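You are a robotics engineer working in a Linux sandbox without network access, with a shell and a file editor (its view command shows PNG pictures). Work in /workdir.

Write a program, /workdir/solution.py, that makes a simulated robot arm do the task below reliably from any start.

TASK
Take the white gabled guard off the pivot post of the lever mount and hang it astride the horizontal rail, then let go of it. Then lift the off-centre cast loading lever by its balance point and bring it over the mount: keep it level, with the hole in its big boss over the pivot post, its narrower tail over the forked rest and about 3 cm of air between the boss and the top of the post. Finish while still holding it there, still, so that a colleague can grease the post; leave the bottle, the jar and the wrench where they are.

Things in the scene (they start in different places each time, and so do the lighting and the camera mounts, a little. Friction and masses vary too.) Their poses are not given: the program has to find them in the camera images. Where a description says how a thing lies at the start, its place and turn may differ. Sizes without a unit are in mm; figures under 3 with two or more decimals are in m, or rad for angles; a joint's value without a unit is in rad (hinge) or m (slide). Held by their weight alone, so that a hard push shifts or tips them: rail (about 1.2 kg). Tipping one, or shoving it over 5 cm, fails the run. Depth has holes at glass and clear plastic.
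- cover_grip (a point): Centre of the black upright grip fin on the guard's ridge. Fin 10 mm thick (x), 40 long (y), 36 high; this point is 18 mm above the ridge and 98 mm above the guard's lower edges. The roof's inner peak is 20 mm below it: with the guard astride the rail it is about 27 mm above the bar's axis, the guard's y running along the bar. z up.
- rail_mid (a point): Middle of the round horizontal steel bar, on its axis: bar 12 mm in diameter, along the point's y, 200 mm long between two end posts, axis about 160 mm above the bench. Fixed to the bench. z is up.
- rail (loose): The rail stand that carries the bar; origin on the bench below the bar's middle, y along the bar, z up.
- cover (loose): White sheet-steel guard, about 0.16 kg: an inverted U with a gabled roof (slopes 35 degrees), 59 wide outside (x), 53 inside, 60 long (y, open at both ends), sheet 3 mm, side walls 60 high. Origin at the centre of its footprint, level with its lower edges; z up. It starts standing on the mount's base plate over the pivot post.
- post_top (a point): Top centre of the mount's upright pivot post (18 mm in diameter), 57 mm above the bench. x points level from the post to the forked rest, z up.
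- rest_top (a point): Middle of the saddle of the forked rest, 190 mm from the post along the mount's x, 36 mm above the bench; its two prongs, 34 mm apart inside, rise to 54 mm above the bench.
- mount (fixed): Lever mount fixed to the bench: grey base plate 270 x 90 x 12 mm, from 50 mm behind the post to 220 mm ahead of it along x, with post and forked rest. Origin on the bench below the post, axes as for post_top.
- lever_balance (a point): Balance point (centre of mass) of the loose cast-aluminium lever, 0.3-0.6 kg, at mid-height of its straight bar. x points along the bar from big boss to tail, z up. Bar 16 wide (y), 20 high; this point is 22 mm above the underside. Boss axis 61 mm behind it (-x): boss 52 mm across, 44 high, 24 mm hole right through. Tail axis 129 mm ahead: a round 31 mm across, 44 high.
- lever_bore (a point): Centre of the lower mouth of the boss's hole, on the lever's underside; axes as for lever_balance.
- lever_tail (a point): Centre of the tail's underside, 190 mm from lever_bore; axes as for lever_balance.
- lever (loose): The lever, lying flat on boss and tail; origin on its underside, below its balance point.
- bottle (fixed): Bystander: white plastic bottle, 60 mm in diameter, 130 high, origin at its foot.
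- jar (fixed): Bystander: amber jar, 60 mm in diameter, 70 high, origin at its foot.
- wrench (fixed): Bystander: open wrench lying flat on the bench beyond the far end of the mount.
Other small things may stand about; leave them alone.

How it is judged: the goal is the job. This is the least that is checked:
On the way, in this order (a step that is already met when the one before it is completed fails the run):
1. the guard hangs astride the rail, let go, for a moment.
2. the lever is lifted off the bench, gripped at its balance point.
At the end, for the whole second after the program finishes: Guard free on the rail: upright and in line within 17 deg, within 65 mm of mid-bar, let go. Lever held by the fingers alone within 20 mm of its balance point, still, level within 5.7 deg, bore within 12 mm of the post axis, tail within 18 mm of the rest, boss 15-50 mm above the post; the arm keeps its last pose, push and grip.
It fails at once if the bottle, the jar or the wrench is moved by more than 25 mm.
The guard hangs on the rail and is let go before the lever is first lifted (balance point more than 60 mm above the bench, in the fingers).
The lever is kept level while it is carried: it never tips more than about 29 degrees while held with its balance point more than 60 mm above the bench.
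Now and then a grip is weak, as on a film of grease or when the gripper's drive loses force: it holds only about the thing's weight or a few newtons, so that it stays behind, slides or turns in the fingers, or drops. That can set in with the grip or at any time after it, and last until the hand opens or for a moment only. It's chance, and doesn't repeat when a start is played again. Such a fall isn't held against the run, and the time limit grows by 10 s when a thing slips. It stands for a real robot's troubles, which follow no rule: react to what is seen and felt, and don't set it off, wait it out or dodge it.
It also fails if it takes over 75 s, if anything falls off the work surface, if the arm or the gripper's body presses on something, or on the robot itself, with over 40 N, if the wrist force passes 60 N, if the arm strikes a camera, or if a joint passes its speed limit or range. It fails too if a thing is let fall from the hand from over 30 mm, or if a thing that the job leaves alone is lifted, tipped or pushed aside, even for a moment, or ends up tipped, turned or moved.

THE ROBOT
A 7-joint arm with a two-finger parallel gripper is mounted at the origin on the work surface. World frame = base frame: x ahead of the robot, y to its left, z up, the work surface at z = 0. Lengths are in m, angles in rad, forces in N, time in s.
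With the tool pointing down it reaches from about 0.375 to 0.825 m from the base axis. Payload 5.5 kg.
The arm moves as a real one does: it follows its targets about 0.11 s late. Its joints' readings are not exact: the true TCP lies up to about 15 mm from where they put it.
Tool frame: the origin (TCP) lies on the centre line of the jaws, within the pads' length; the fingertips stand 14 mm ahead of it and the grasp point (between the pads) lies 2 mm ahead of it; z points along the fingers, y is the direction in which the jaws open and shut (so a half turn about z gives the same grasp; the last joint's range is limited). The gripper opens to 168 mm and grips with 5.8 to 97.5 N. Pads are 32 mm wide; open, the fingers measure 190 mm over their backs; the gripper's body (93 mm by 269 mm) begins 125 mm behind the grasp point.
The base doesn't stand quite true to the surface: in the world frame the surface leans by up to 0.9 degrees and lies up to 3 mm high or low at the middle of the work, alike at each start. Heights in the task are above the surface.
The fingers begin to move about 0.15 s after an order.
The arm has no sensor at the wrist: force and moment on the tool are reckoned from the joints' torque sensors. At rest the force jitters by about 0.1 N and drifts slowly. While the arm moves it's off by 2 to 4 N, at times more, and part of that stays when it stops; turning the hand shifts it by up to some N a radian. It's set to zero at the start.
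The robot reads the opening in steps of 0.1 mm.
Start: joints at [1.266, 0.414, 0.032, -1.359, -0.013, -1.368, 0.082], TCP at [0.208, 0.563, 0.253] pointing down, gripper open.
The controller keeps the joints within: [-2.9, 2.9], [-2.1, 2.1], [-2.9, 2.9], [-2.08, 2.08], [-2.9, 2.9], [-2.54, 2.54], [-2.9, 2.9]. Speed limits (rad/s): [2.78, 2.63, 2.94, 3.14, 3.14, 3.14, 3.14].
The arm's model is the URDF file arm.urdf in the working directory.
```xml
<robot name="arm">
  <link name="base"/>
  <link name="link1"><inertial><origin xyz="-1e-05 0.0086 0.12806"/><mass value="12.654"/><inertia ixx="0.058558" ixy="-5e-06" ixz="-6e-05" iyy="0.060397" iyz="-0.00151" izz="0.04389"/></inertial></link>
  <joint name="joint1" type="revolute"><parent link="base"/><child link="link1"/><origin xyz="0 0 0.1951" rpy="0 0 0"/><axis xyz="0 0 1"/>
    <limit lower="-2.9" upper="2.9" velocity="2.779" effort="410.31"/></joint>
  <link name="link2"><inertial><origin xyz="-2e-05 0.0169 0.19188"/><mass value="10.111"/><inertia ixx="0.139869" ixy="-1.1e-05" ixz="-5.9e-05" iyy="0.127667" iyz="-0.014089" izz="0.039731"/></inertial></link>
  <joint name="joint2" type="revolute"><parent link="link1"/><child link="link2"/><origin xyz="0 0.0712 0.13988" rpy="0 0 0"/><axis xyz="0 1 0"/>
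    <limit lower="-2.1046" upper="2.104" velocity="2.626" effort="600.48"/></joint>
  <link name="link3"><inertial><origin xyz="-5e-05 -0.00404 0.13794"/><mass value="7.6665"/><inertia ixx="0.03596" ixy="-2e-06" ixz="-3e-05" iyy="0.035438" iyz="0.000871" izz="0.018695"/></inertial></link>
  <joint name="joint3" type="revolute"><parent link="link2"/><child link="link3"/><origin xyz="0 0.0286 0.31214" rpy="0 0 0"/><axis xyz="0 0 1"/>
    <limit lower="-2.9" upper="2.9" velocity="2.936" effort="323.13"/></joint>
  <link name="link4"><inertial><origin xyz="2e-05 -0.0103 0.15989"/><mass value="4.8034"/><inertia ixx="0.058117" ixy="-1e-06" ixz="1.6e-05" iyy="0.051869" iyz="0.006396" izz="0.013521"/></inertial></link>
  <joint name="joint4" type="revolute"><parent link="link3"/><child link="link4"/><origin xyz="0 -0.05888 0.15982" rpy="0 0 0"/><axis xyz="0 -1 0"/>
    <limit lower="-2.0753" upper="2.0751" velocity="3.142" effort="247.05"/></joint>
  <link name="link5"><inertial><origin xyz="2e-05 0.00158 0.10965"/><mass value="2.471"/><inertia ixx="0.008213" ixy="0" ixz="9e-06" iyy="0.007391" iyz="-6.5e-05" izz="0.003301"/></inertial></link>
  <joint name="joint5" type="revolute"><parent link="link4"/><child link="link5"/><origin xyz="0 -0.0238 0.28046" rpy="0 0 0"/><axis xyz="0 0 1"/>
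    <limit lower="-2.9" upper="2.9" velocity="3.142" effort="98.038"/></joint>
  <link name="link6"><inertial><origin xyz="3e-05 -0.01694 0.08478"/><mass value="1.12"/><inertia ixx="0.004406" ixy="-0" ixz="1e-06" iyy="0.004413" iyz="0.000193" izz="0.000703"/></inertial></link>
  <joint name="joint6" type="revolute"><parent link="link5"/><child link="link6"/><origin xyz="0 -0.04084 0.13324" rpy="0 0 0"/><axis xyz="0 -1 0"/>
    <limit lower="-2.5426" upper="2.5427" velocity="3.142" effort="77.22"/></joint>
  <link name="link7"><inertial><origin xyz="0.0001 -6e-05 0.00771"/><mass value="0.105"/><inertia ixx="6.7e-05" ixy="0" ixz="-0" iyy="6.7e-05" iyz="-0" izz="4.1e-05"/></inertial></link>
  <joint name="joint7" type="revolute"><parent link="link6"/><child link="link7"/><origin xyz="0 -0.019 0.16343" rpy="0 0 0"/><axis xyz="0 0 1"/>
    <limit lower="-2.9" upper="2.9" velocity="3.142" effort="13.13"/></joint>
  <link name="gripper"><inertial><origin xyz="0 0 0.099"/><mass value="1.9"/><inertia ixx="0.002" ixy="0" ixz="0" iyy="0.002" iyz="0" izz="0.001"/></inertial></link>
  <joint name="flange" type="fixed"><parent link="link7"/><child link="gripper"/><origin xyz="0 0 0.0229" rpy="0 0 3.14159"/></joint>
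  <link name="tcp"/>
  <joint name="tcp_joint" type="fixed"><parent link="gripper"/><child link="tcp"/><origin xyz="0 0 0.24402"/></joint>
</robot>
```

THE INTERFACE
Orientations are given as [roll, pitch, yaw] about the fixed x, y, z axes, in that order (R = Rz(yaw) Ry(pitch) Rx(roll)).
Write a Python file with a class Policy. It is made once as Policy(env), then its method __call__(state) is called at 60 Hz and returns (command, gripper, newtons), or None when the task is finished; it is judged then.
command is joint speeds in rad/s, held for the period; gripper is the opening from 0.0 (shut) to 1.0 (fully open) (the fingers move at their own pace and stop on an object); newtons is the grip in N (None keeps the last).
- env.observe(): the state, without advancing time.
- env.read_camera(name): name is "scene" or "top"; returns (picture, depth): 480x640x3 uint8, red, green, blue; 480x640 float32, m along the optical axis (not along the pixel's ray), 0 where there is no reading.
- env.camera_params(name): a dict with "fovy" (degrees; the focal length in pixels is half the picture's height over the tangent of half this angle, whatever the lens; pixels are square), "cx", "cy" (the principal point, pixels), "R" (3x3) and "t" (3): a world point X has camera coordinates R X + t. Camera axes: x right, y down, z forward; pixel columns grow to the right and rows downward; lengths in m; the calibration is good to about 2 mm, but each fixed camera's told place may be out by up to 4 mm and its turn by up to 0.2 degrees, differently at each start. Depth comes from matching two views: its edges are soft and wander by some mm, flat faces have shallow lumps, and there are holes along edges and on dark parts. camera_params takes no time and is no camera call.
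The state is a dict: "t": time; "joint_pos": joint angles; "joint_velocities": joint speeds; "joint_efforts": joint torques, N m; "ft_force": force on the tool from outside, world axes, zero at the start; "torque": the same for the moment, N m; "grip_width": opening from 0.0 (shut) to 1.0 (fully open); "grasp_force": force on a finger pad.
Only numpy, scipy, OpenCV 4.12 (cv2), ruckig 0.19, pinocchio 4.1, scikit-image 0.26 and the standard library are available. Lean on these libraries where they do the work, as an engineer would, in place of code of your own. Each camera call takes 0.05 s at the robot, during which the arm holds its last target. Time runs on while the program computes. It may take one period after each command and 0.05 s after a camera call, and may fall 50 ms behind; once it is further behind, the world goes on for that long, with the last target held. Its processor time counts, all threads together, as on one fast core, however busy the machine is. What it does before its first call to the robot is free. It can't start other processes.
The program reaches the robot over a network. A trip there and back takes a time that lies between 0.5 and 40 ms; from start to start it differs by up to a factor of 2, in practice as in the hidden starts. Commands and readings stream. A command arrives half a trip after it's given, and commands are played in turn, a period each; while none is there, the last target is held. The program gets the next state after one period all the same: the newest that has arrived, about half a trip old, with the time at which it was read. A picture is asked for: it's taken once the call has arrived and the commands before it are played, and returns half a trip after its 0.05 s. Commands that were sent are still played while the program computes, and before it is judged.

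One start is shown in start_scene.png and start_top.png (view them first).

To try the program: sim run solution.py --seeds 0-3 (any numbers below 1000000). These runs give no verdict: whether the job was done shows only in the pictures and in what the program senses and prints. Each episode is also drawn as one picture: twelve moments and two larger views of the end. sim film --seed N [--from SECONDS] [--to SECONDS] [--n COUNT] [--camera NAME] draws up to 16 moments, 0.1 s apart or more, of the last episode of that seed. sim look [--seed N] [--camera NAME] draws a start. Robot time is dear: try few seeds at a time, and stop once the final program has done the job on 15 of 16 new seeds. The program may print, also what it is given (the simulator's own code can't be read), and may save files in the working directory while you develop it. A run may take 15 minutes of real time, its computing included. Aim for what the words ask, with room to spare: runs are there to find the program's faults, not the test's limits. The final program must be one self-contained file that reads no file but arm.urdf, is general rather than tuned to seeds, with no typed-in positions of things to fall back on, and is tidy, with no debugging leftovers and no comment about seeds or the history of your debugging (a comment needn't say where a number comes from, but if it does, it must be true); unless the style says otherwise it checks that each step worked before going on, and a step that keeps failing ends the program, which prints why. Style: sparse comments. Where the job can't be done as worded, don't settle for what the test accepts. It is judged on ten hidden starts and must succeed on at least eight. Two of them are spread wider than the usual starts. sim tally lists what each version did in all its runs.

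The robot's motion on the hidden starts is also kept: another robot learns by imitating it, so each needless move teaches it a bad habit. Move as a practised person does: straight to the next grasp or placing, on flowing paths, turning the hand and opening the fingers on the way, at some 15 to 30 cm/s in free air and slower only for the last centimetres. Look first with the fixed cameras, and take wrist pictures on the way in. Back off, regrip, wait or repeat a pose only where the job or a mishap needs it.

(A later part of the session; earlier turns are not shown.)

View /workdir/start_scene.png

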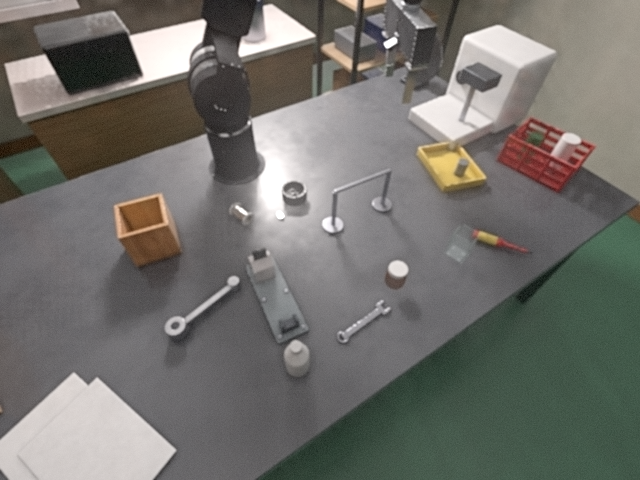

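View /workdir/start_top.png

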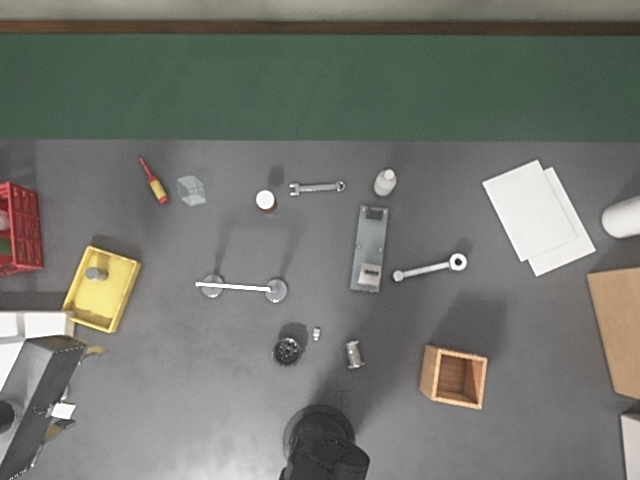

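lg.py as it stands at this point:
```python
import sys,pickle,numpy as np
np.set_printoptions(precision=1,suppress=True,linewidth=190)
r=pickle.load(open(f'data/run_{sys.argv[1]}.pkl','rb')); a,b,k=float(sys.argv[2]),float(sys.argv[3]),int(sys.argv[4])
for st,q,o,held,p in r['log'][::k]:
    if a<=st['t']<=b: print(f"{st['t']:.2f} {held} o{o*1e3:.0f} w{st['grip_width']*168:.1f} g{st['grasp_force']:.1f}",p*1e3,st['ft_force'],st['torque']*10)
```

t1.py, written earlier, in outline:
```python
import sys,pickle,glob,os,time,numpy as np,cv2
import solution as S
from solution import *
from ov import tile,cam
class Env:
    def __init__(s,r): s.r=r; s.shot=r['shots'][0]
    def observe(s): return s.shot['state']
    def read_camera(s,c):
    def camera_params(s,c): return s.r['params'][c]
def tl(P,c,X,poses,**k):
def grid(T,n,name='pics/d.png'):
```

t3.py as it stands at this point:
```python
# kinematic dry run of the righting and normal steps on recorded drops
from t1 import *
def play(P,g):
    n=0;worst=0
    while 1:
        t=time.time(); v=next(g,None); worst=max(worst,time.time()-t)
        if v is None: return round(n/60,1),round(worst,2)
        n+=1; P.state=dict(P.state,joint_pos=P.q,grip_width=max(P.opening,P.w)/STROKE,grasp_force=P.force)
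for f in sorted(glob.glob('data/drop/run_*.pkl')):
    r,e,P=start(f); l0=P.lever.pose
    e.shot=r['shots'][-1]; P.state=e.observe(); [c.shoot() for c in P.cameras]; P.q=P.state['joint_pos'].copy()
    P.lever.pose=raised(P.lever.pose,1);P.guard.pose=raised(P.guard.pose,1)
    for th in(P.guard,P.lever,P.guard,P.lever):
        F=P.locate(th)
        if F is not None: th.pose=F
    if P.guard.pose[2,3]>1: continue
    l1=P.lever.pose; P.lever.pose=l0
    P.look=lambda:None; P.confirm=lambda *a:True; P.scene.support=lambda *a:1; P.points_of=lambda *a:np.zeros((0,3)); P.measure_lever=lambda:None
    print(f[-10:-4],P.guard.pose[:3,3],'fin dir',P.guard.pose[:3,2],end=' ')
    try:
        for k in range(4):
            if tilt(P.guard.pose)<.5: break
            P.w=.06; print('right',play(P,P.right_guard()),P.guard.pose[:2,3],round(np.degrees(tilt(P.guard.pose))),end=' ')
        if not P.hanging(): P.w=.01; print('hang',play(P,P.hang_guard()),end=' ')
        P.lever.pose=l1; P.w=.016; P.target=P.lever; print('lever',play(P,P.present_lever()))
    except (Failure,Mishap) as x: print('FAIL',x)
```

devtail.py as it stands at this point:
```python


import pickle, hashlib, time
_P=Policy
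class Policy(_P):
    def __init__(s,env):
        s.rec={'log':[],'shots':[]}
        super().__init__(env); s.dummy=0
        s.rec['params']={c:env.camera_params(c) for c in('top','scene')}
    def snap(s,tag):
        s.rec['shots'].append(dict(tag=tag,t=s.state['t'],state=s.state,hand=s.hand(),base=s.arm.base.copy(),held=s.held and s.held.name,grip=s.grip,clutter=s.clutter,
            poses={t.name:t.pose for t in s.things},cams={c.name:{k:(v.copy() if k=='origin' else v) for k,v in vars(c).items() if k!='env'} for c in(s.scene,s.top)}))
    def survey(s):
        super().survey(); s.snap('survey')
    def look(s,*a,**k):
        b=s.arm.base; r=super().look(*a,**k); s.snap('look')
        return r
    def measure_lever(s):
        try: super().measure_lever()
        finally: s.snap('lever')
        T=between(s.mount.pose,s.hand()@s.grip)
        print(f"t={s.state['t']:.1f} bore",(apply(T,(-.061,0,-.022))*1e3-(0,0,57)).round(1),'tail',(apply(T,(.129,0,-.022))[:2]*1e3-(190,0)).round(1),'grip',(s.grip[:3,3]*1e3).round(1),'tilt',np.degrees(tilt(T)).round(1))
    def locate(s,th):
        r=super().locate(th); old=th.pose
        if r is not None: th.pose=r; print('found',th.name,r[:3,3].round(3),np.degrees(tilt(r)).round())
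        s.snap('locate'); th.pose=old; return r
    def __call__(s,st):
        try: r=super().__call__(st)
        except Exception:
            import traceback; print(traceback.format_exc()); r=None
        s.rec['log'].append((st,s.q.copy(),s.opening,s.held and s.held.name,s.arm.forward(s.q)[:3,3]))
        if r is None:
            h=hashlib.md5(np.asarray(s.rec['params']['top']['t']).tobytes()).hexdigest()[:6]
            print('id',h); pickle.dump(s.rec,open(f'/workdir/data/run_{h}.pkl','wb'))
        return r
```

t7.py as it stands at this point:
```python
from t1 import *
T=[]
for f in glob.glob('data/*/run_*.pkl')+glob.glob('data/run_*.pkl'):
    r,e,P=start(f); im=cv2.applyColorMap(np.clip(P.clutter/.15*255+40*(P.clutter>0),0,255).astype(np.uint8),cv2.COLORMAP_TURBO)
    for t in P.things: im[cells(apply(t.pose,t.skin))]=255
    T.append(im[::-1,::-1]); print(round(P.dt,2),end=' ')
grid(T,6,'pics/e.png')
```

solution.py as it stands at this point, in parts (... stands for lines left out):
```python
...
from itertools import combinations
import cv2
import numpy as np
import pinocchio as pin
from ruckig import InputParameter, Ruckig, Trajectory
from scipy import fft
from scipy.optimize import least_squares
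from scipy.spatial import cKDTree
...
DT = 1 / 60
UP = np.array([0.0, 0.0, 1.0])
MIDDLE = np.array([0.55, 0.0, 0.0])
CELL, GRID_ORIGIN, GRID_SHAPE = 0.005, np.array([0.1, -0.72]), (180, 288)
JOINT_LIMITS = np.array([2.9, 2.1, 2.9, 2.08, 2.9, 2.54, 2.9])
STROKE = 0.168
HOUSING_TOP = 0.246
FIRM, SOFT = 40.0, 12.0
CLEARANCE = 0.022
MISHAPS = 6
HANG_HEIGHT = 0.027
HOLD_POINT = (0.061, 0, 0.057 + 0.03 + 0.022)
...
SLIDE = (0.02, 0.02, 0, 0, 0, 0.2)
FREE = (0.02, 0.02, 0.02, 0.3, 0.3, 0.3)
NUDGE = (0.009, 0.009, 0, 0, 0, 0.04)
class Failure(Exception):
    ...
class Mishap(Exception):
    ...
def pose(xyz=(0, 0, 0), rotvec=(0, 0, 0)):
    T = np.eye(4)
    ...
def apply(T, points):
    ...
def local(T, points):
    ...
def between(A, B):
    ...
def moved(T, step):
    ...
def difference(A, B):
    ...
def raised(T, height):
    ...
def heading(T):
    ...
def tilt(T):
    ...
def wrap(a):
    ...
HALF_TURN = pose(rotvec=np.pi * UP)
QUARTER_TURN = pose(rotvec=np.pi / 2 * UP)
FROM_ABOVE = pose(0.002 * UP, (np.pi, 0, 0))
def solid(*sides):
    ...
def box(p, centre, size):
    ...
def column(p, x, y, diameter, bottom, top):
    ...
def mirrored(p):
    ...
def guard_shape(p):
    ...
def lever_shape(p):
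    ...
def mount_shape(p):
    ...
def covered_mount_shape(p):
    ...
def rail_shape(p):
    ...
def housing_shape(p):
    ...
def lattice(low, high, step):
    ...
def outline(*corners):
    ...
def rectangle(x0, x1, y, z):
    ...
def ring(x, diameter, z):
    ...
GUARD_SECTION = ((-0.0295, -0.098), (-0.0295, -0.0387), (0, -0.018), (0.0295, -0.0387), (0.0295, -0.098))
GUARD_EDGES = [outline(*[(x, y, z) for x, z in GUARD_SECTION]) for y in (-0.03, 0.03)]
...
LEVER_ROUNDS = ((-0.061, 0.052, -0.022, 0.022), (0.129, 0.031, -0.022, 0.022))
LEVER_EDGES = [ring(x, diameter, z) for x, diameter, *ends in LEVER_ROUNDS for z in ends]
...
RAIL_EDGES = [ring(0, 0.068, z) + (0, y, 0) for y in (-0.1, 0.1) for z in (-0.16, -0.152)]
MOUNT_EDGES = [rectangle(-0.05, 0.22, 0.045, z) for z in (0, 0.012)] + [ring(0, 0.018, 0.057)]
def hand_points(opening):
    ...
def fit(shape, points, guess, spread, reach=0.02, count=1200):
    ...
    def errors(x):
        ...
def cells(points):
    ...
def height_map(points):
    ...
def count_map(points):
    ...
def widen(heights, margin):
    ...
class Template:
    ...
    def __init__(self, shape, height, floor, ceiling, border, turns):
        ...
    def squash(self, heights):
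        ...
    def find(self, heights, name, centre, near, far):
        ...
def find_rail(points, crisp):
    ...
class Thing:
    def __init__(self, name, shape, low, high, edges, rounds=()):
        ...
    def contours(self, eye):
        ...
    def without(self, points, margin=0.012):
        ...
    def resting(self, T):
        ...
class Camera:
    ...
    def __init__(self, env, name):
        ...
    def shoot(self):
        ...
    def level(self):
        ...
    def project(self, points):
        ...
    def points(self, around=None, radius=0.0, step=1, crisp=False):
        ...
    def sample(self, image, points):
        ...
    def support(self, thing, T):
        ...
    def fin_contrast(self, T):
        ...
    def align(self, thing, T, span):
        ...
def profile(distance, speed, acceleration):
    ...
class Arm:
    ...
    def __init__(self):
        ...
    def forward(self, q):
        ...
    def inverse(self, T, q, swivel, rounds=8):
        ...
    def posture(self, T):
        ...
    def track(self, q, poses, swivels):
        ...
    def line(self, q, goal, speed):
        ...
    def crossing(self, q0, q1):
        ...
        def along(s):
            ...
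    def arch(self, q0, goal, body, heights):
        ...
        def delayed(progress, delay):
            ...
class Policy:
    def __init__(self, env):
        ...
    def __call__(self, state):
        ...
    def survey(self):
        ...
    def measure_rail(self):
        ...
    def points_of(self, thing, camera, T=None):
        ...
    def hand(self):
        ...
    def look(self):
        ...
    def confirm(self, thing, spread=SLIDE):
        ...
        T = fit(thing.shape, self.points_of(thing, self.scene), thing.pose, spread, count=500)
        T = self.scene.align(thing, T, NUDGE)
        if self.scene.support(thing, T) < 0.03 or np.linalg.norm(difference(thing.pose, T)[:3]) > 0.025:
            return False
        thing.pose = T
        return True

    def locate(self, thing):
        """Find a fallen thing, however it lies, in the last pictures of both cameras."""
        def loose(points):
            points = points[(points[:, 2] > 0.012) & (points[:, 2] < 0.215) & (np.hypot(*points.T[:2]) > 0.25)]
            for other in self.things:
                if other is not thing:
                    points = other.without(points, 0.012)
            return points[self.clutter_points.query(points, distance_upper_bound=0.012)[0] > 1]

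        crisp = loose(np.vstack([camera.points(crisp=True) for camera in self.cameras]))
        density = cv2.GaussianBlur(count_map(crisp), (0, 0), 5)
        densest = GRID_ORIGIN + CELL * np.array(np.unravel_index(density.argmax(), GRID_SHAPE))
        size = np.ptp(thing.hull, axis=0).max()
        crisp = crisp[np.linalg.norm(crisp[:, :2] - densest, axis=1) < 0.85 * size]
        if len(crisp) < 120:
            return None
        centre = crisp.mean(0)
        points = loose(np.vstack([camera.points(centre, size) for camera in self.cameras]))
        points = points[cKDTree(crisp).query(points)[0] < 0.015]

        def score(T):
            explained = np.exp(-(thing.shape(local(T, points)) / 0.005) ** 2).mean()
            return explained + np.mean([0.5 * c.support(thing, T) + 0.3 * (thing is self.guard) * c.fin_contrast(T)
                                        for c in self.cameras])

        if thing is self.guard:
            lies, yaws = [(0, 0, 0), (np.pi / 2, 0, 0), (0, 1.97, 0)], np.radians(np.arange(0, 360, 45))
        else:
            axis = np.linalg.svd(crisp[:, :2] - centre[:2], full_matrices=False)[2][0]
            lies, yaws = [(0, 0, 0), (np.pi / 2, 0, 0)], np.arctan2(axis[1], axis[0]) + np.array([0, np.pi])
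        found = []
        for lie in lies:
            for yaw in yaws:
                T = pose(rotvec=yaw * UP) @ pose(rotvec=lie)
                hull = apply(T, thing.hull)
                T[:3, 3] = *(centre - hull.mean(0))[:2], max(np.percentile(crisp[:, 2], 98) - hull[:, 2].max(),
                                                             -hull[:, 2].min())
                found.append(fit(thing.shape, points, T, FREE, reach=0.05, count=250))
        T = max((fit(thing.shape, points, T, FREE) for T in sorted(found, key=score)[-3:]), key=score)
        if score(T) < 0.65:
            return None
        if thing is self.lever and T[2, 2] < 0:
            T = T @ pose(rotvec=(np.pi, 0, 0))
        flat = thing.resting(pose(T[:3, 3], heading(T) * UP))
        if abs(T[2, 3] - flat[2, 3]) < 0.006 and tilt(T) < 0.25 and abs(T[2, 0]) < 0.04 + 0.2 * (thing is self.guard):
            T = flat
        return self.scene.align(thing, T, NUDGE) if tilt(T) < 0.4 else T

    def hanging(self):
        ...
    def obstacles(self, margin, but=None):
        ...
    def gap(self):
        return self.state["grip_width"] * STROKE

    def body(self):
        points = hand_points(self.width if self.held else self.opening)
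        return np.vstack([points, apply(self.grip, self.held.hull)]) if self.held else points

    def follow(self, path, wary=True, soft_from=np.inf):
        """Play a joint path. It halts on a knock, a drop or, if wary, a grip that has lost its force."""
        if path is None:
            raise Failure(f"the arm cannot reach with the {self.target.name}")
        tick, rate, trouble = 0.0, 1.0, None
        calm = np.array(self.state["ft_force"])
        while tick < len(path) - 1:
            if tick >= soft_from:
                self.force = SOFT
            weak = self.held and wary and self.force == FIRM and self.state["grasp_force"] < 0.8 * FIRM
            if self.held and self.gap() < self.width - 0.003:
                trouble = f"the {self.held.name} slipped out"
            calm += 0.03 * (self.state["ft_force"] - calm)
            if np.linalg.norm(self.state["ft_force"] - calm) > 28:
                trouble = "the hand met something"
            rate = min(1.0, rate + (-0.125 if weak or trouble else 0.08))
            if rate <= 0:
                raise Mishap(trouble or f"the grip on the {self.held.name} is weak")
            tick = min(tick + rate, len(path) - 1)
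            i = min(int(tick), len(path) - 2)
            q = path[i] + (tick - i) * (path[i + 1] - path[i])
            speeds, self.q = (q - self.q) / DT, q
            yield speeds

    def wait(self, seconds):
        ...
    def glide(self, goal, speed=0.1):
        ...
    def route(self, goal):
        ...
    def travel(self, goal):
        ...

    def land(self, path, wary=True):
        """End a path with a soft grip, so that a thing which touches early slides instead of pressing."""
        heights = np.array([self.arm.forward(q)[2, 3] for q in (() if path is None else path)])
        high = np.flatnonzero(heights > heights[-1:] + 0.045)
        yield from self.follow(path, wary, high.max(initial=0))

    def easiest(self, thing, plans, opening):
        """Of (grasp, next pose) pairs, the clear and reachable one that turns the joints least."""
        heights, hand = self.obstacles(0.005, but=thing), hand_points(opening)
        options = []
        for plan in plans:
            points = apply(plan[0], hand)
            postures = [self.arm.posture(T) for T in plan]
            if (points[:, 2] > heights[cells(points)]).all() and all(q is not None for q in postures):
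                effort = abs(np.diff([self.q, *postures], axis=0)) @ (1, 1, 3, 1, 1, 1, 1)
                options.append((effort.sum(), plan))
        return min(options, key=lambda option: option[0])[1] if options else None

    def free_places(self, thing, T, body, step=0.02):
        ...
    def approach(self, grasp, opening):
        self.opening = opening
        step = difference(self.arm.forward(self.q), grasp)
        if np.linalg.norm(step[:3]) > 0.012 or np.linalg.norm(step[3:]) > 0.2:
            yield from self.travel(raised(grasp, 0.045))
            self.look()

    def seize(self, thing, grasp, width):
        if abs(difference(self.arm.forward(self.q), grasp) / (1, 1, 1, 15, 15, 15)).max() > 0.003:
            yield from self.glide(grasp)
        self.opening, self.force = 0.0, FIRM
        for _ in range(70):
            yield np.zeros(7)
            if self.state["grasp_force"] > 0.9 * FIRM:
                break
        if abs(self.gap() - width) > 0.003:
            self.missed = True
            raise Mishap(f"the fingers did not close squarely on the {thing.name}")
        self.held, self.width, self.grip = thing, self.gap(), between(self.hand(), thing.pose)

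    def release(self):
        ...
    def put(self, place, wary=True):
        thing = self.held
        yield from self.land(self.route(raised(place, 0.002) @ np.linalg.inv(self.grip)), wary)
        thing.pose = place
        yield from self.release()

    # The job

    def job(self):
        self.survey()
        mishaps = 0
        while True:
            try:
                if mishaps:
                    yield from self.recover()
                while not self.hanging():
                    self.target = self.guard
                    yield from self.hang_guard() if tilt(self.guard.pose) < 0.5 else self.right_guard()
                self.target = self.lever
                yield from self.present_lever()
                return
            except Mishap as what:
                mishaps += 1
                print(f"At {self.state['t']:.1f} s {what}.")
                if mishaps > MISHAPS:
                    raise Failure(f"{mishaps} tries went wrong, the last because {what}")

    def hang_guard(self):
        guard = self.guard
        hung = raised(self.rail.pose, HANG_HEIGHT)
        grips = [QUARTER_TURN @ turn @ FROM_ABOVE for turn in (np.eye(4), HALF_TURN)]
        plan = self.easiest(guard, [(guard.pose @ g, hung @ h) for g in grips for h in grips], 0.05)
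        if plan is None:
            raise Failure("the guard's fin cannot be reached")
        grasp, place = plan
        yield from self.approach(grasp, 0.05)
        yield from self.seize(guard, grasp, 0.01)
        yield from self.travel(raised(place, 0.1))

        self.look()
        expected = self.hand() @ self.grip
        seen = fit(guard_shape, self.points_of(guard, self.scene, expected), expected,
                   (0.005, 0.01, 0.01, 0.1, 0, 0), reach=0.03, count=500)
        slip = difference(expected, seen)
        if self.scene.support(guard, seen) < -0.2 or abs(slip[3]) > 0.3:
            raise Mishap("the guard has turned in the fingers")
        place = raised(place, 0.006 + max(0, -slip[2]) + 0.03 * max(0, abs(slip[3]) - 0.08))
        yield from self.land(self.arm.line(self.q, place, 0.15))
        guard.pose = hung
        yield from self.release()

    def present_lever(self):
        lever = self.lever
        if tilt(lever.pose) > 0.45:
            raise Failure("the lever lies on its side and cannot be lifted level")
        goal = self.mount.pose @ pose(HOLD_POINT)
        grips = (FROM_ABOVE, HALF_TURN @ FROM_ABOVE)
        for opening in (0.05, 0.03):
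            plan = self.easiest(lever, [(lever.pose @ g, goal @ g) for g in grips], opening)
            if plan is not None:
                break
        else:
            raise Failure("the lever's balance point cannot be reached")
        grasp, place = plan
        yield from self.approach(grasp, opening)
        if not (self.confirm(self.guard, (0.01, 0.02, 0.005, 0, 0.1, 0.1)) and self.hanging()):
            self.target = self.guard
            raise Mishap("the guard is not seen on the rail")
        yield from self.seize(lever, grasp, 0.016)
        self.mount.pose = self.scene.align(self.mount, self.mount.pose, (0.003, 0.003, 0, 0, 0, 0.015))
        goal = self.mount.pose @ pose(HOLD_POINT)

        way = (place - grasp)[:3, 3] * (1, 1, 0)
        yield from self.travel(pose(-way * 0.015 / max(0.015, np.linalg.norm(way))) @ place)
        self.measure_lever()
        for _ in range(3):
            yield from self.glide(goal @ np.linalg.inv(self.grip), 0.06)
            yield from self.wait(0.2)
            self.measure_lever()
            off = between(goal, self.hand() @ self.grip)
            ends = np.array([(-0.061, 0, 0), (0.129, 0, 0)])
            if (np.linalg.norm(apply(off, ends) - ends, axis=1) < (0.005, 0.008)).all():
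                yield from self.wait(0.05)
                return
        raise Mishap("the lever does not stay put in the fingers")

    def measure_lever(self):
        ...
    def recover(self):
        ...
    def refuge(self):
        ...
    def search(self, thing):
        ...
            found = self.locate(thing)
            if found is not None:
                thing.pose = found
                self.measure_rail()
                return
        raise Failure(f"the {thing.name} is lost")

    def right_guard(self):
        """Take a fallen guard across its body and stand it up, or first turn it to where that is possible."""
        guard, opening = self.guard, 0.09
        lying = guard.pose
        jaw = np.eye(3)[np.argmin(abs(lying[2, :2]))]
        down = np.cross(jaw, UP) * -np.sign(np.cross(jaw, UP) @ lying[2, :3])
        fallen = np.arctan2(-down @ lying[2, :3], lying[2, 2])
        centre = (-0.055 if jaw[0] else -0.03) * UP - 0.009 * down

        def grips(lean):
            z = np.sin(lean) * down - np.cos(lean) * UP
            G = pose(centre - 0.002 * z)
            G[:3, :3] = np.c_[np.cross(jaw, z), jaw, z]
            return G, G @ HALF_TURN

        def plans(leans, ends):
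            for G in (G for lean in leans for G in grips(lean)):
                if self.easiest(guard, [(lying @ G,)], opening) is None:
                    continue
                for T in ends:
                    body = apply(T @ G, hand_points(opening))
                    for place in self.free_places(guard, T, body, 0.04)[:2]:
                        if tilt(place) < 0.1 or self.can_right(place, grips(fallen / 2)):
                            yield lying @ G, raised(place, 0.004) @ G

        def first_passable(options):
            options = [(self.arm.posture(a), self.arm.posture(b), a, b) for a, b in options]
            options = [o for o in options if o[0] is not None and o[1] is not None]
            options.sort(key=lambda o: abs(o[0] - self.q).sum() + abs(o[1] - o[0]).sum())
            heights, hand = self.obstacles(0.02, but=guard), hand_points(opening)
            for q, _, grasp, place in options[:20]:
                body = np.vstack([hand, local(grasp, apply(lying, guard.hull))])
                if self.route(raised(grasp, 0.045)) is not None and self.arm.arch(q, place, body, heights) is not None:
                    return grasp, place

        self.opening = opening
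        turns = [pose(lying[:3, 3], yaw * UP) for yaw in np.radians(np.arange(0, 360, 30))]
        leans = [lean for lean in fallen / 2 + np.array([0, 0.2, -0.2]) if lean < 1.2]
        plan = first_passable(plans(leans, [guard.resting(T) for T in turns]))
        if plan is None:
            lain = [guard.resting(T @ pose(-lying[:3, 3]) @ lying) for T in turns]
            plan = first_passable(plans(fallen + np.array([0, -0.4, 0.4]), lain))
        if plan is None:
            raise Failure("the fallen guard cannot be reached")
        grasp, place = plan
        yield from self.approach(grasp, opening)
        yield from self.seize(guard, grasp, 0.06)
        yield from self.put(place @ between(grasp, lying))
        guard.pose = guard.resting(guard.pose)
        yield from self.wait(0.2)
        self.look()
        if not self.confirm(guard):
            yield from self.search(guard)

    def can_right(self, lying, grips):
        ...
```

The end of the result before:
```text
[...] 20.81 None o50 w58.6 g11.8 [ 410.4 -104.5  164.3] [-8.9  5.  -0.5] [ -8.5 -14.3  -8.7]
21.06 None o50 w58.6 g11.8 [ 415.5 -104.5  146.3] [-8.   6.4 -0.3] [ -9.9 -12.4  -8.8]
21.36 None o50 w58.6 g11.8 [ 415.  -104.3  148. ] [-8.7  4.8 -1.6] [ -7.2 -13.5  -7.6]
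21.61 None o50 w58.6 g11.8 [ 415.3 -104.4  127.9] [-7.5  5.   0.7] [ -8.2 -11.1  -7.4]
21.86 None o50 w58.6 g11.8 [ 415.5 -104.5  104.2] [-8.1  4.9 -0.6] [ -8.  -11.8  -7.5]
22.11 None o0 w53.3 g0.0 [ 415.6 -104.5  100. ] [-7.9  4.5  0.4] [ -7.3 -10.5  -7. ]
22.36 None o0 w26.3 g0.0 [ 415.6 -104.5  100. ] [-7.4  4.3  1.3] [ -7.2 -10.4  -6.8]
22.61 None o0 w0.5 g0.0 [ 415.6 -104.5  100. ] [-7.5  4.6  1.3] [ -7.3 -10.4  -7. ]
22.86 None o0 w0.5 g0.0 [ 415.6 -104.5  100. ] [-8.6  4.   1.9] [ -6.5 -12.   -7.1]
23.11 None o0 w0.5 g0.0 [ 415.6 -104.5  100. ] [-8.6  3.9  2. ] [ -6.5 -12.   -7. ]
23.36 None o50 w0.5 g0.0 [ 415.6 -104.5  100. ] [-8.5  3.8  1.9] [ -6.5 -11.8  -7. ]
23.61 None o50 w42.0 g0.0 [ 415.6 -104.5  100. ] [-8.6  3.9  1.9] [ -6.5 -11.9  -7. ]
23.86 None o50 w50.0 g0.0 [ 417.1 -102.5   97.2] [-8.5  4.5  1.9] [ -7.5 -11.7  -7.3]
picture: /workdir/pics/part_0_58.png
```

```bash
cd /workdir; python3 lg.py e395d5 23 60 45 | cut -c1-60; sim film --seed 59 --from 31.5 --to 35.5 --n 12
```

View /workdir/pics/part_0_58.png

```text
23.11 None o0 w0.5 g0.0 [ 415.6 -104.5  100. ] [-8.6  3.9  2
23.86 None o50 w50.0 g0.0 [ 417.1 -102.5   97.2] [-8.5  4.5 
24.66 None o50 w50.0 g0.0 [427.2 -42.4 211.7] [-8.5  4.5  1.
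25.41 None o50 w50.0 g0.0 [461.9 164.5 281.9] [-8.3  2.4  0.
26.16 None o50 w50.0 g0.0 [491.2 339.1 282. ] [-5.2  2.9  1.
27.72 None o90 w90.0 g0.0 [522.5 258.3 282. ] [-6.4  3.5  1.
28.47 None o90 w90.0 g0.0 [524.3  33.9 237.2] [-8.5  4.1  3.
29.22 None o90 w90.0 g0.0 [ 450.5 -118.    92.9] [-8.3  4.5 
30.02 None o90 w90.0 g0.0 [ 448.5 -119.9   48.6] [-8.4  5.8 
30.77 guard o0 w60.1 g11.9 [ 448.8 -120.1   40.3] [-7.3  5.6
31.52 guard o0 w60.1 g11.8 [465.  -67.2  82.6] [-7.   1.7  2
32.27 None o95 w62.5 g0.0 [478.5 -32.4  42.5] [-3.6  1.6  3.
33.44 None o90 w90.0 g0.0 [477.9 -32.   98.3] [-3.1  0.4  2.
34.19 None o90 w90.0 g0.0 [485.4 -38.9 110.1] [-1.3  1.5  3.
34.99 None o90 w90.0 g0.0 [483.5 -39.4  79.7] [-3.2  1.9  5.
35.74 None o0 w85.2 g0.0 [485.5 -38.7  42.3] [-3.2  1.2  4.6
36.49 guard o0 w60.0 g12.0 [451.8  -6.4 101.8] [-1.4  1.2  2
37.24 guard o0 w60.0 g12.0 [412.   78.2 102.2] [-1.2  1.2 -2
37.99 guard o0 w60.0 g12.0 [423.5 163.1 102.3] [-1.2  3.1 -3
38.74 guard o0 w60.0 g12.0 [464.9 211.   80.7] [ 3.3  6.4 -5
39.54 None o50 w95.0 g0.0 [465.1 211.2  74.9] [ 1.9  6.5 -4.
40.29 None o50 w59.7 g12.0 [455.5 214.5 174.1] [ 2.2  5.7 -4
41.04 None o50 w58.8 g12.0 [421.1 215.4 174.2] [ 1.6  3.6 -6
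41.79 None o50 w58.8 g12.0 [418.8 205.9 174.3] [-0.1  1.1 -2
42.54 None o50 w58.8 g12.0 [443.2 211.1 174.2] [-3.6  0.3 -0
43.34 None o50 w58.8 g12.0 [461.7 229.8 146.3] [-5.6  0.9 -0
44.09 None o50 w58.8 g12.0 [460.3 226.  100.1] [-4.6  1.9 -1
44.89 None o93 w92.7 g0.0 [461.8 227.3 100.6] [-4.6  1.3  1.
45.64 None o93 w92.7 g0.0 [383.  331.5 238.7] [-2.9  0.2  1.
46.39 None o93 w92.7 g0.0 [256.2 499.  281.9] [-1.2  0.4  0.
47.86 None o90 w92.7 g0.0 [211.5 561.  282. ] [-0.1  1.   1.
48.61 None o90 w90.0 g0.0 [362.5 453.  280.3] [-2.4  0.2  1.
49.36 None o90 w90.0 g0.0 [465.9 265.8 150.6] [-4.9  2.   4.
50.16 None o90 w90.0 g0.0 [472.3 208.8  78. ] [-6.   2.2  5.
50.91 None o0 w90.0 g0.0 [476.4 214.   35. ] [-4.7  3.   5.4
51.66 guard o0 w61.4 g11.8 [469.  208.3  92.3] [-5.2  3.3  3
52.41 guard o0 w61.4 g11.8 [459.9 191.4  96.3] [-8.   7.4  3
53.16 guard o0 w61.4 g11.8 [475.2 195.   96.2] [-7.8  9.9 -1
53.91 guard o0 w61.4 g11.9 [499.  227.7  93.1] [-6.8  7.5 -5
54.66 None o95 w91.2 g0.0 [500.2 230.2  74.7] [-5.5  9.1 -3.
55.46 None o50 w60.0 g12.0 [502.4 229.5 163. ] [-6.9 10.3 -5
56.21 None o50 w60.0 g12.0 [504.1 208.6 173.3] [-8.4  9.3 -2
56.96 None o50 w60.0 g12.0 [496.6 212.4 173.4] [-8.   7.7  1
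57.71 None o50 w60.0 g12.0 [498.9 224.7 159.2] [-6.7  2.8  0
58.51 None o50 w60.0 g12.0 [500.4 226.4 118.2] [-7.1  2.4 -0
59.26 None o95 w91.7 g0.0 [499.8 225.4 100. ] [-8.2  3.   2.
picture: /workdir/pics/part_1_59.png
```

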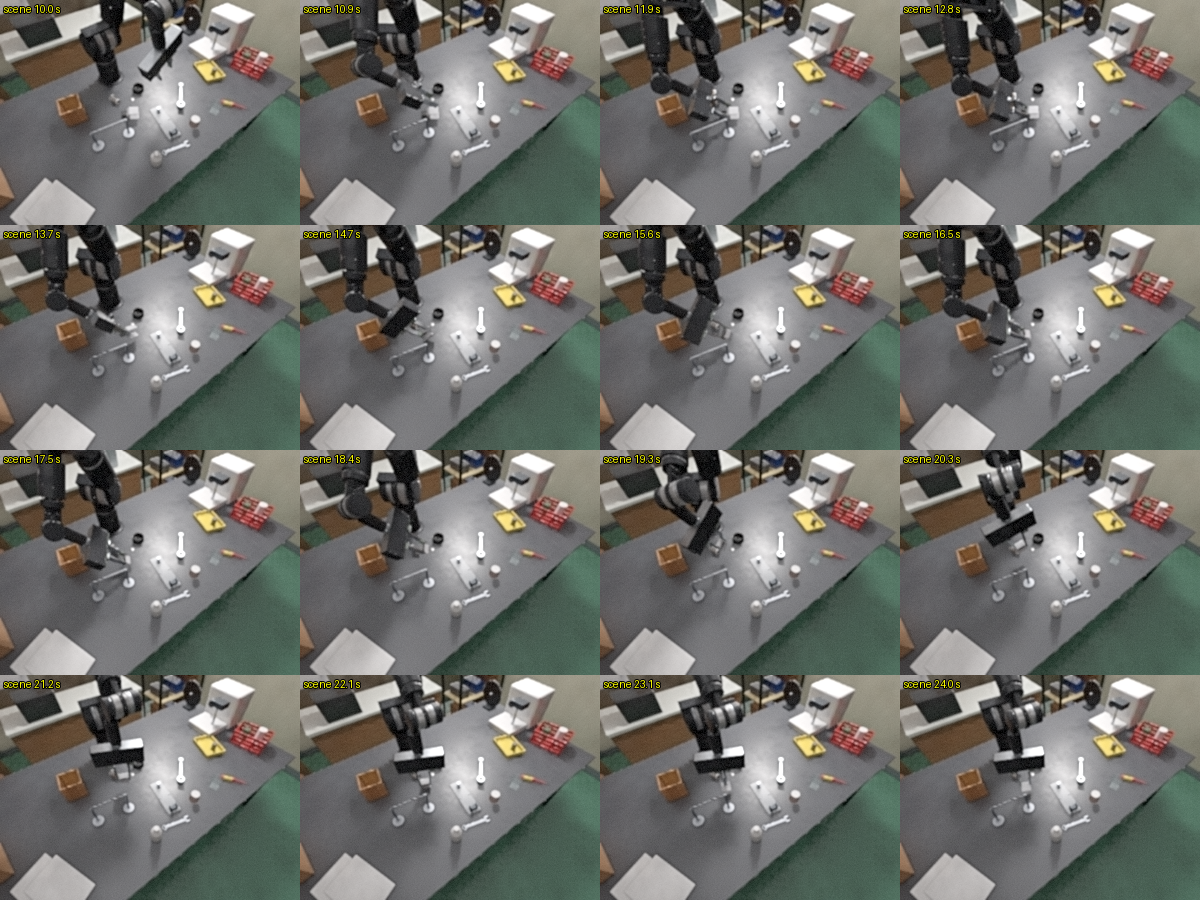

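View /workdir/pics/part_1_59.png

```bash
cd /workdir; cat > t9.py <<'E'
from t1 import *
for h in('8a8d70','e395d5'):
    r,e,P=start(f'data/run_{h}.pkl'); s=r['shots'][-1]; P.guard.pose=s['poses']['guard']; G=P.guard.pose
    print(h,G[:3,3],G[:3,2],'mount',P.mount.pose[:3,3],np.degrees(heading(P.mount.pose)),'lever',P.lever.pose[:3,3])
    im=np.hstack([tile(cam(s['cams'][c]),G[:3,3],s['poses'],w=150,h=130,s=3) for c in('top','scene')]); cv2.imwrite(f'pics/{h}.png',im)
cv2.imwrite('pics/d.png',np.vstack([cv2.imread(f'pics/{h}.png') for h in('8a8d70','e395d5')]))
E
python3 t9.py
```

View /workdir/pics/d.png

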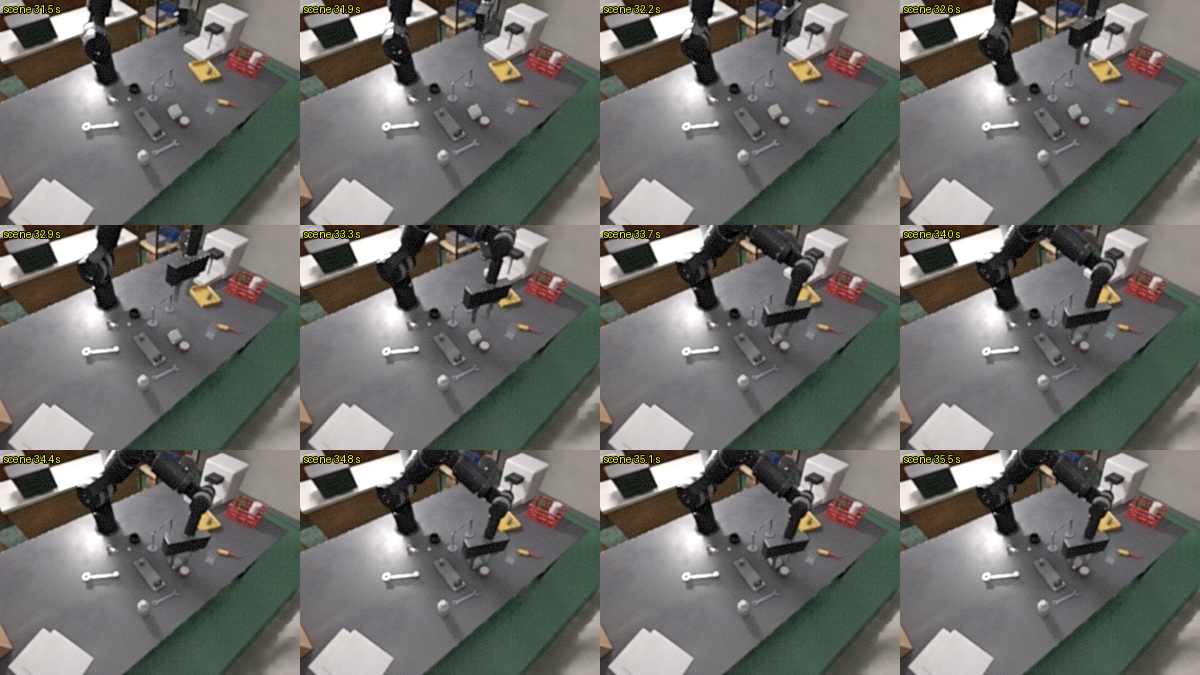

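```text
8a8d70 [ 0.42 -0.14  0.01] [-0.7  -0.6  -0.39] mount [0.49 0.03 0.  ] 7.2900540716451445 lever [0.51 0.19 0.02]
e395d5 [0.53 0.23 0.03] [ 1. -0. -0.] mount [0.53 0.09 0.  ] -9.770624169842353 lever [0.54 0.28 0.02]
```

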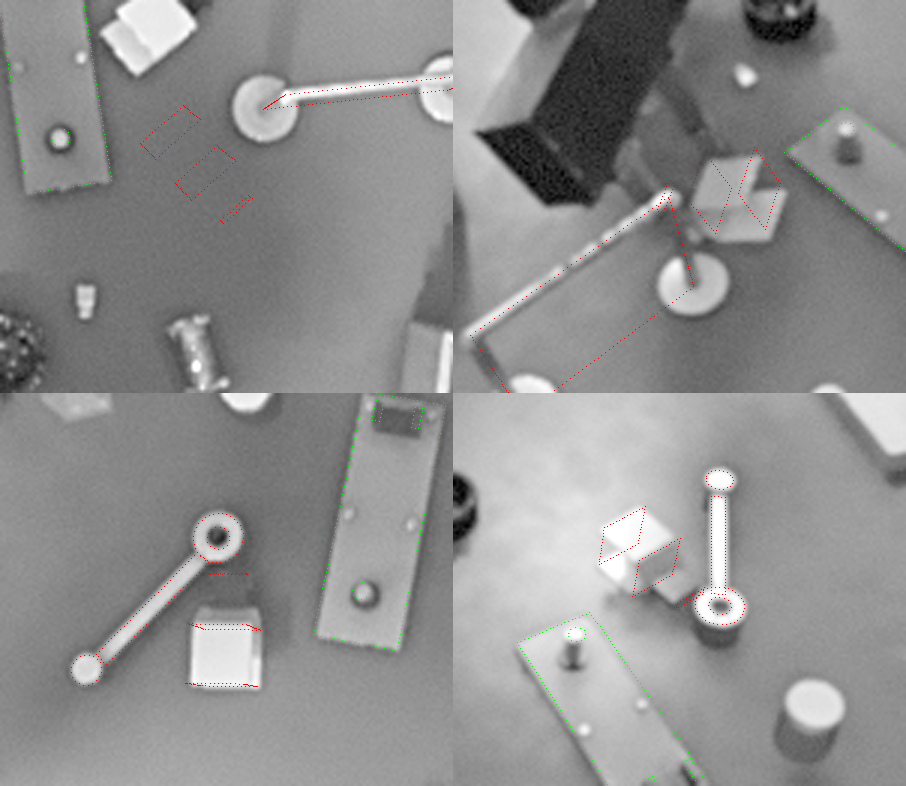

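```bash
cd /workdir; python3 - <<'E'
s=open('solution.py').read()
def rep(a,b):
    global s
    assert s.count(a)==1,a
    s=s.replace(a,b)
a=s.index('    def land(');b=s.index('    def easiest(')
s=s[:a]+s[b:]
rep('''    def follow(self, path, wary=True, soft_from=np.inf):
        """Play a joint path. It halts on a knock, a drop or, if wary, a grip that has lost its force."""
''','''    def follow(self, path, wary=True, landing=False):
        """Play a joint path. It halts on a knock, a drop or, if wary, a grip that has lost its force.

        A landing ends with a soft grip, so that a thing which touches early slides instead of pressing.
        """
''')
rep("if tick >= soft_from:","if landing and tick > len(path) - 0.55 / DT:")
rep("self.land(self.arm.line(self.q, place, 0.15))","self.follow(self.arm.line(self.q, place, 0.15), landing=True)")
rep('''        yield from self.land(self.route(raised(place, 0.002) @ np.linalg.inv(self.grip)), wary)
        thing.pose = place
        yield from self.release()
''','''        goal = raised(place, 0.002) @ np.linalg.inv(self.grip)
        yield from self.follow(self.route(goal), wary, landing=True)
        thing.pose = place
        yield from self.release()
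        if tilt(goal) < np.pi - 0.5:
            yield from self.glide(goal @ pose(-0.07 * UP), 0.15)
''')
rep('''        for _ in range(70):
            yield np.zeros(7)
            if self.state["grasp_force"] > 0.9 * FIRM:
                break
        if abs(self.gap() - width) > 0.003:
''','''        tolerance = max(0.003, 0.1 * width)
        for _ in range(60):
            yield np.zeros(7)
            if self.state["grasp_force"] > 0.9 * FIRM and self.gap() < width + tolerance:
                break
        if abs(self.gap() - width) > tolerance:
''')
rep('''                    yield from self.hang_guard() if tilt(self.guard.pose) < 0.5 else self.right_guard()
                self.target = self.lever
''','''                    yield from self.hang_guard() if tilt(self.guard.pose) < 0.5 else self.right_guard()
                self.target = self.lever
                if tilt(self.lever.pose) > 0.45:
                    yield from self.right_lever()
''')
rep('''        if tilt(lever.pose) > 0.45:
            raise Failure("the lever lies on its side and cannot be lifted level")
''','')
a=s.index('    def right_guard(')
s=s[:a]+'''    def turning_plan(self, thing, grips, ends, opening, accept=lambda place: True):
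        """A passable (grasp, new pose of the thing) from these grips and new attitudes, or None."""
        self.opening = opening
        hand, options = hand_points(opening), []
        for G in grips:
            if self.easiest(thing, [(thing.pose @ G,)], opening) is None:
                continue
            first = self.arm.posture(thing.pose @ G)
            for end in ends:
                for place in self.free_places(thing, end, apply(end @ G, hand_points(0.1)), 0.04)[:40:8]:
                    second = self.arm.posture(place @ G)
                    if second is not None:
                        options.append((abs(first - self.q).sum() + abs(second - first).sum(), first, G, place))
        heights = self.obstacles(0.02, but=thing)
        for _, first, G, place in sorted(options, key=lambda option: option[0]):
            body = np.vstack([hand, local(G, thing.hull)])
            if accept(place) and self.arm.arch(first, place @ G, body, heights) is not None:
                if self.route(raised(thing.pose @ G, 0.045)) is not None:
                    return thing.pose @ G, place
        return None

    def turn_over(self, thing, plan, width):
        if plan is None:
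            raise Failure(f"the fallen {thing.name} cannot be reached")
        grasp, place = plan
        yield from self.approach(grasp, self.opening)
        yield from self.seize(thing, grasp, width)
        yield from self.put(raised(place, 0.003))

    def right_guard(self):
        """Take a fallen guard across its body and stand it up, or first lay it where that is possible."""
        guard, lying = self.guard, self.guard.pose
        jaw = np.eye(3)[np.argmin(abs(lying[2, :2]))]
        down = np.cross(jaw, UP) * -np.sign(np.cross(jaw, UP) @ lying[2, :3])
        fallen = np.arctan2(-down @ lying[2, :3], lying[2, 2])

        def grips(leans):
            for lean in leans:
                z = np.sin(lean) * down - np.cos(lean) * UP
                G = pose((-0.055 if jaw[0] else -0.03) * UP - 0.009 * down - 0.002 * z)
                G[:3, :3] = np.c_[np.cross(jaw, z), jaw, z]
                yield from (G, G @ HALF_TURN)

        def roomy(place):
            return all(self.easiest(guard, [(pose(shift) @ place @ G,) for G in grips([fallen / 2])], 0.11)
                       for shift in ((0.02, 0, 0), (-0.02, 0, 0), (0, 0.02, 0), (0, -0.02, 0)))

        turns = [pose(lying[:3, 3], yaw * UP) for yaw in np.radians(np.arange(0, 360, 30))]
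        standing = [guard.resting(T) for T in turns]
        turned = [guard.resting(T @ pose(-lying[:3, 3]) @ lying) for T in turns]
        for opening in (0.09, 0.074):
            plan = (self.turning_plan(guard, grips(fallen / 2 + np.array([0, 0.18, -0.18])), standing, opening) or
                    self.turning_plan(guard, grips(fallen + np.array([0, -0.4, 0.4])), turned, opening, roomy))
            if plan:
                break
        yield from self.turn_over(guard, plan, 0.06)
        guard.pose = guard.resting(guard.pose)
        yield from self.find_again(guard)

    def right_lever(self):
        """Roll a lever that lies on its side past its tipping point, close to the bench, and let it settle."""
        lever = self.lever
        roll = np.sign(lever.pose[2, 1])
        grips = [pose(rotvec=(-roll * np.pi / 2, 0, 0)) @ turn @ FROM_ABOVE for turn in (np.eye(4), HALF_TURN)]
        ends = [pose((*lever.pose[:2, 3], 0.045), yaw * UP) @ pose(rotvec=(roll * 0.58, 0, 0))
                for yaw in np.radians(np.arange(0, 360, 30))]
        yield from self.turn_over(lever, self.turning_plan(lever, grips, ends, 0.045), 0.02)
        lever.pose = lever.resting(pose(lever.pose[:3, 3], heading(lever.pose) * UP))
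        yield from self.find_again(lever)
'''
rep('''        self.look()
        if self.missed or not self.confirm(thing):
''','''        yield from self.find_again(thing)

    def find_again(self, thing):
        self.look()
        if self.missed or not self.confirm(thing):
''')
rep('''        if thing is self.lever and T[2, 2] < 0:
            T = T @ pose(rotvec=(np.pi, 0, 0))
''','''        if thing is self.lever:
            # Both faces look alike; on its side, the top is taken to face the way it rolled.
            top = UP if abs(T[2, 2]) > 0.7 else (T - thing.pose)[:3, 3] * (1, 1, 0)
            if T[:3, 2] @ top < 0:
                T = T @ pose(rotvec=(np.pi, 0, 0))
''')
rep('''        else:
            yield from self.release()
            yield from self.wait(0.3)
''','''        else:
            if self.held and np.linalg.norm((self.hand() @ self.grip - thing.pose)[:2, 3]) > 0.04:
                thing.pose = thing.resting(self.hand() @ self.grip)
            yield from self.release()
            yield from self.wait(0.3)
''')
open('solution.py','w').write(s)
s=open('devtail.py').read()
s=s.replace("        if r is None:\n","        if st['t']>62: r=None; print('DEV timeout')\n        if r is None:\n")
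s=s.replace("    def locate(","""    def seize(s,th,g,w):
        try: yield from super().seize(th,g,w)
        finally:
            if w>.017: print(f"t={s.state['t']:.1f} seize {s.gap()*1e3:.1f} tilt {180-np.degrees(tilt(g)):.0f}")
    def locate(""")
open('devtail.py','w').write(s)
E
cat > t3.py <<'E'
from t1 import *
def play(P,g):
    n=0;worst=0
    while 1:
        t=time.time(); v=next(g,None); worst=max(worst,time.time()-t)
        if v is None: return round(n/60,1),round(worst,1)
        n+=1; P.state=dict(P.state,joint_pos=P.q,grip_width=max(P.opening,P.w)/STROKE,grasp_force=P.force)
def stub(P):
    P.look=lambda:None; P.confirm=lambda *a:True; P.scene.support=lambda *a:1; P.points_of=lambda *a:np.zeros((0,3)); P.measure_lever=lambda:None
rng=np.random.default_rng(int(sys.argv[1])); ok=0
for f in sorted(glob.glob('data/*/run_*.pkl'))[int(sys.argv[1])::4]:
    r,e,P=start(f); stub(P); m=P.mount.pose
    def scatter(th,lie,other):
        H=P.obstacles(.01,th)
        while 1:
            xy=(m+(other.pose-m)*rng.uniform(.2,.8))[:3,3]+rng.normal(0,.07,3)+(.04,0,0)
            T=th.resting(pose(xy,rng.uniform(0,6.3)*UP)@pose(rotvec=lie))
            if H[cells(apply(T,th.hull))].max()==0: return T
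    P.guard.pose=scatter(P.guard,[(0,1.571,0),(0,1.97,0),(1.571,0,0)][rng.integers(3)],P.rail)
    print(f[-10:-4],P.guard.pose[:3,3],P.guard.pose[:3,2],end=' ')
    try:
        for k in range(4):
            if tilt(P.guard.pose)<.5: break
            P.w=.06; print('right',play(P,P.right_guard()),end=' ')
        P.w=.01; print('hang',play(P,P.hang_guard()),end=' ')
        P.target=P.lever; P.lever.pose=scatter(P.lever,(rng.choice([-1,1])*1.571,0,0),P.lever); P.w=.02; print('roll',play(P,P.right_lever()),end=' ')
        P.w=.016; print('lever',play(P,P.present_lever()))
    except (Failure,Mishap) as x: print('FAIL',x)
E
for i in 0 1 2 3; do OMP_NUM_THREADS=1 python3 t3.py $i > o$i.txt 2>&1 & done; wait; cat o?.txt
```

```text
05b877 [0.63 0.14 0.03] [-0.91 -0.41 -0.  ] right (5.8, 0.2) right (8.3, 0.4) hang (6.6, 0.0) FAIL the fallen lever cannot be reached
27d0dd [0.48 0.02 0.03] [-1.    0.08 -0.  ] right (5.3, 0.3) FAIL the arm cannot reach with the guard
a486c2 [ 0.52 -0.18  0.03] [-0.44  0.9  -0.  ] right (5.8, 0.3) right (7.5, 0.4) hang (5.4, 0.0) FAIL the fallen lever cannot be reached
0aa331 [0.34 0.12 0.01] [-0.86  0.33 -0.39] right (4.5, 0.2) right (7.9, 0.5) hang (5.7, 0.0) FAIL the fallen lever cannot be reached
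4e0cbc [ 0.45 -0.37  0.03] [-0.45 -0.89 -0.  ] FAIL the fallen guard cannot be reached
7e8373 [0.53 0.15 0.03] [-1.   -0.06 -0.  ] right (5.8, 0.3) right (7.4, 0.4) hang (5.6, 0.0) FAIL the fallen lever cannot be reached
006749 [0.6  0.26 0.03] [-0.56  0.83 -0.  ] right (6.8, 0.2) right (7.2, 0.4) hang (5.5, 0.0) FAIL the fallen lever cannot be reached
406d75 [ 0.58 -0.19  0.03] [-1.    0.06 -0.  ] right (7.3, 0.3) right (7.0, 0.4) hang (7.0, 0.0) FAIL the fallen lever cannot be reached
8f327d [ 0.54 -0.35  0.01] [-0.43 -0.81 -0.39] right (8.1, 0.2) right (7.9, 0.4) hang (7.0, 0.0) FAIL the fallen lever cannot be reached
fa7f7e [0.44 0.21 0.01] [-0.92  0.01 -0.39] right (4.4, 0.2) right (7.5, 0.5) hang (6.3, 0.0) FAIL the fallen lever cannot be reached
075059 [0.54 0.11 0.01] [-0.82  0.42 -0.39] right (5.8, 0.4) right (8.0, 0.3) hang (7.2, 0.0) FAIL the fallen lever cannot be reached
443835 [0.42 0.06 0.03] [ 0.98  0.19 -0.  ] right (8.2, 0.3) hang (5.9, 0.0) FAIL the fallen lever cannot be reached
dad287 [0.66 0.31 0.03] [-0.94 -0.34 -0.  ] right (6.8, 0.2) right (7.0, 0.4) hang (5.8, 0.0) FAIL the fallen lever cannot be reached
1338c4 [0.55 0.27 0.01] [ 0.46 -0.8  -0.39] right (8.3, 0.4) hang (6.7, 0.0) FAIL the fallen lever cannot be reached
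5bc69b [ 0.58 -0.18  0.01] [-0.51  0.77 -0.39] right (6.9, 0.3) right (8.4, 0.5) hang (7.8, 0.0) FAIL the fallen lever cannot be reached
860be6 [ 0.45 -0.01  0.03] [ 0.96  0.28 -0.  ] right (8.0, 0.4) hang (5.5, 0.0) FAIL the fallen lever cannot be reached
00eeeb [0.54 0.14 0.03] [ 0.67  0.74 -0.  ] right (7.4, 0.1) hang (5.4, 0.0) FAIL the fallen lever cannot be reached
4ac90d [0.55 0.22 0.01] [-0.31  0.87 -0.39] right (5.4, 0.3) right (7.5, 0.4) hang (7.8, 0.0) FAIL the fallen lever cannot be reached
99859a [ 0.47 -0.2   0.03] [-0.24  0.97 -0.  ] right (8.7, 0.2) hang (5.7, 0.0) FAIL the fallen lever cannot be reached
fff3ea [ 0.42 -0.1   0.01] [-0.62 -0.69 -0.39] right (9.2, 0.3) hang (5.8, 0.0) FAIL the fallen lever cannot be reached
17eceb [0.52 0.11 0.03] [-0.39  0.92 -0.  ] right (8.6, 0.4) hang (5.9, 0.0) FAIL the fallen lever cannot be reached
83598c [ 0.48 -0.25  0.01] [-0.91  0.16 -0.39] right (6.5, 0.4) right (8.3, 0.4) hang (7.4, 0.0) FAIL the fallen lever cannot be reached
db67cf [ 0.48 -0.17  0.03] [ 0.98 -0.21 -0.  ] right (8.2, 0.1) hang (5.9, 0.0) FAIL the fallen lever cannot be reached
45ec62 [ 0.61 -0.1   0.03] [-0.73 -0.68 -0.  ] right (6.2, 0.3) right (7.2, 0.4) hang (6.5, 0.0) FAIL the fallen lever cannot be reached
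640c0b [ 0.59 -0.34  0.01] [-0.91  0.17 -0.39] right (8.7, 0.3) right (7.8, 0.4) hang (7.2, 0.0) FAIL the fallen lever cannot be reached
d90341 [0.68 0.16 0.01] [-0.19 -0.9  -0.39] FAIL the fallen guard cannot be reached
25f7ae [ 0.54 -0.35  0.03] [-0.46 -0.89 -0.  ] right (8.2, 0.2) right (7.5, 0.4) hang (5.6, 0.0) FAIL the fallen lever cannot be reached
6b9e91 [0.38 0.29 0.03] [-0.35 -0.94 -0.  ] right (4.0, 0.2) right (7.5, 0.4) hang (5.8, 0.0) FAIL the fallen lever cannot be reached
d70136 [ 0.58 -0.23  0.01] [ 0.04 -0.92 -0.39] right (7.7, 0.2) right (8.3, 0.4) hang (6.8, 0.0) FAIL the fallen lever cannot be reached
212468 [ 0.56 -0.18  0.03] [ 0.4   0.92 -0.  ] right (8.2, 0.4) hang (6.8, 0.0) FAIL the fallen lever cannot be reached
945200 [ 0.6  -0.21  0.01] [ 0.2   0.9  -0.39] right (8.9, 0.4) hang (8.0, 0.0) FAIL the fallen lever cannot be reached
e6e229 [0.58 0.16 0.01] [ 0.87  0.3  -0.39] right (5.4, 0.2) right (7.2, 0.3) hang (6.8, 0.0) FAIL the fallen lever cannot be reached
480708 [ 0.56 -0.13  0.03] [-0.98 -0.18 -0.  ] right (6.4, 0.3) right (7.4, 0.4) hang (5.5, 0.0) FAIL the fallen lever cannot be reached
7602e2 [ 0.58 -0.24  0.03] [-0.26 -0.97 -0.  ] right (6.2, 0.3) right (7.2, 0.4) hang (7.0, 0.0) FAIL the fallen lever cannot be reached
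fe5d12 [0.53 0.2  0.03] [-0.97 -0.24 -0.  ] right (5.2, 0.3) right (7.3, 0.4) hang (5.5, 0.0) FAIL the fallen lever cannot be reached
3ab455 [0.47 0.13 0.03] [-0.62  0.79 -0.  ] FAIL the fallen guard cannot be reached
85a93a [0.55 0.15 0.03] [-0.24 -0.97 -0.  ] FAIL the fallen guard cannot be reached
f2c797 [0.46 0.26 0.03] [-0.66 -0.75 -0.  ] right (4.7, 0.3) right (7.7, 0.4) hang (5.6, 0.0) FAIL the fallen lever cannot be reached
```

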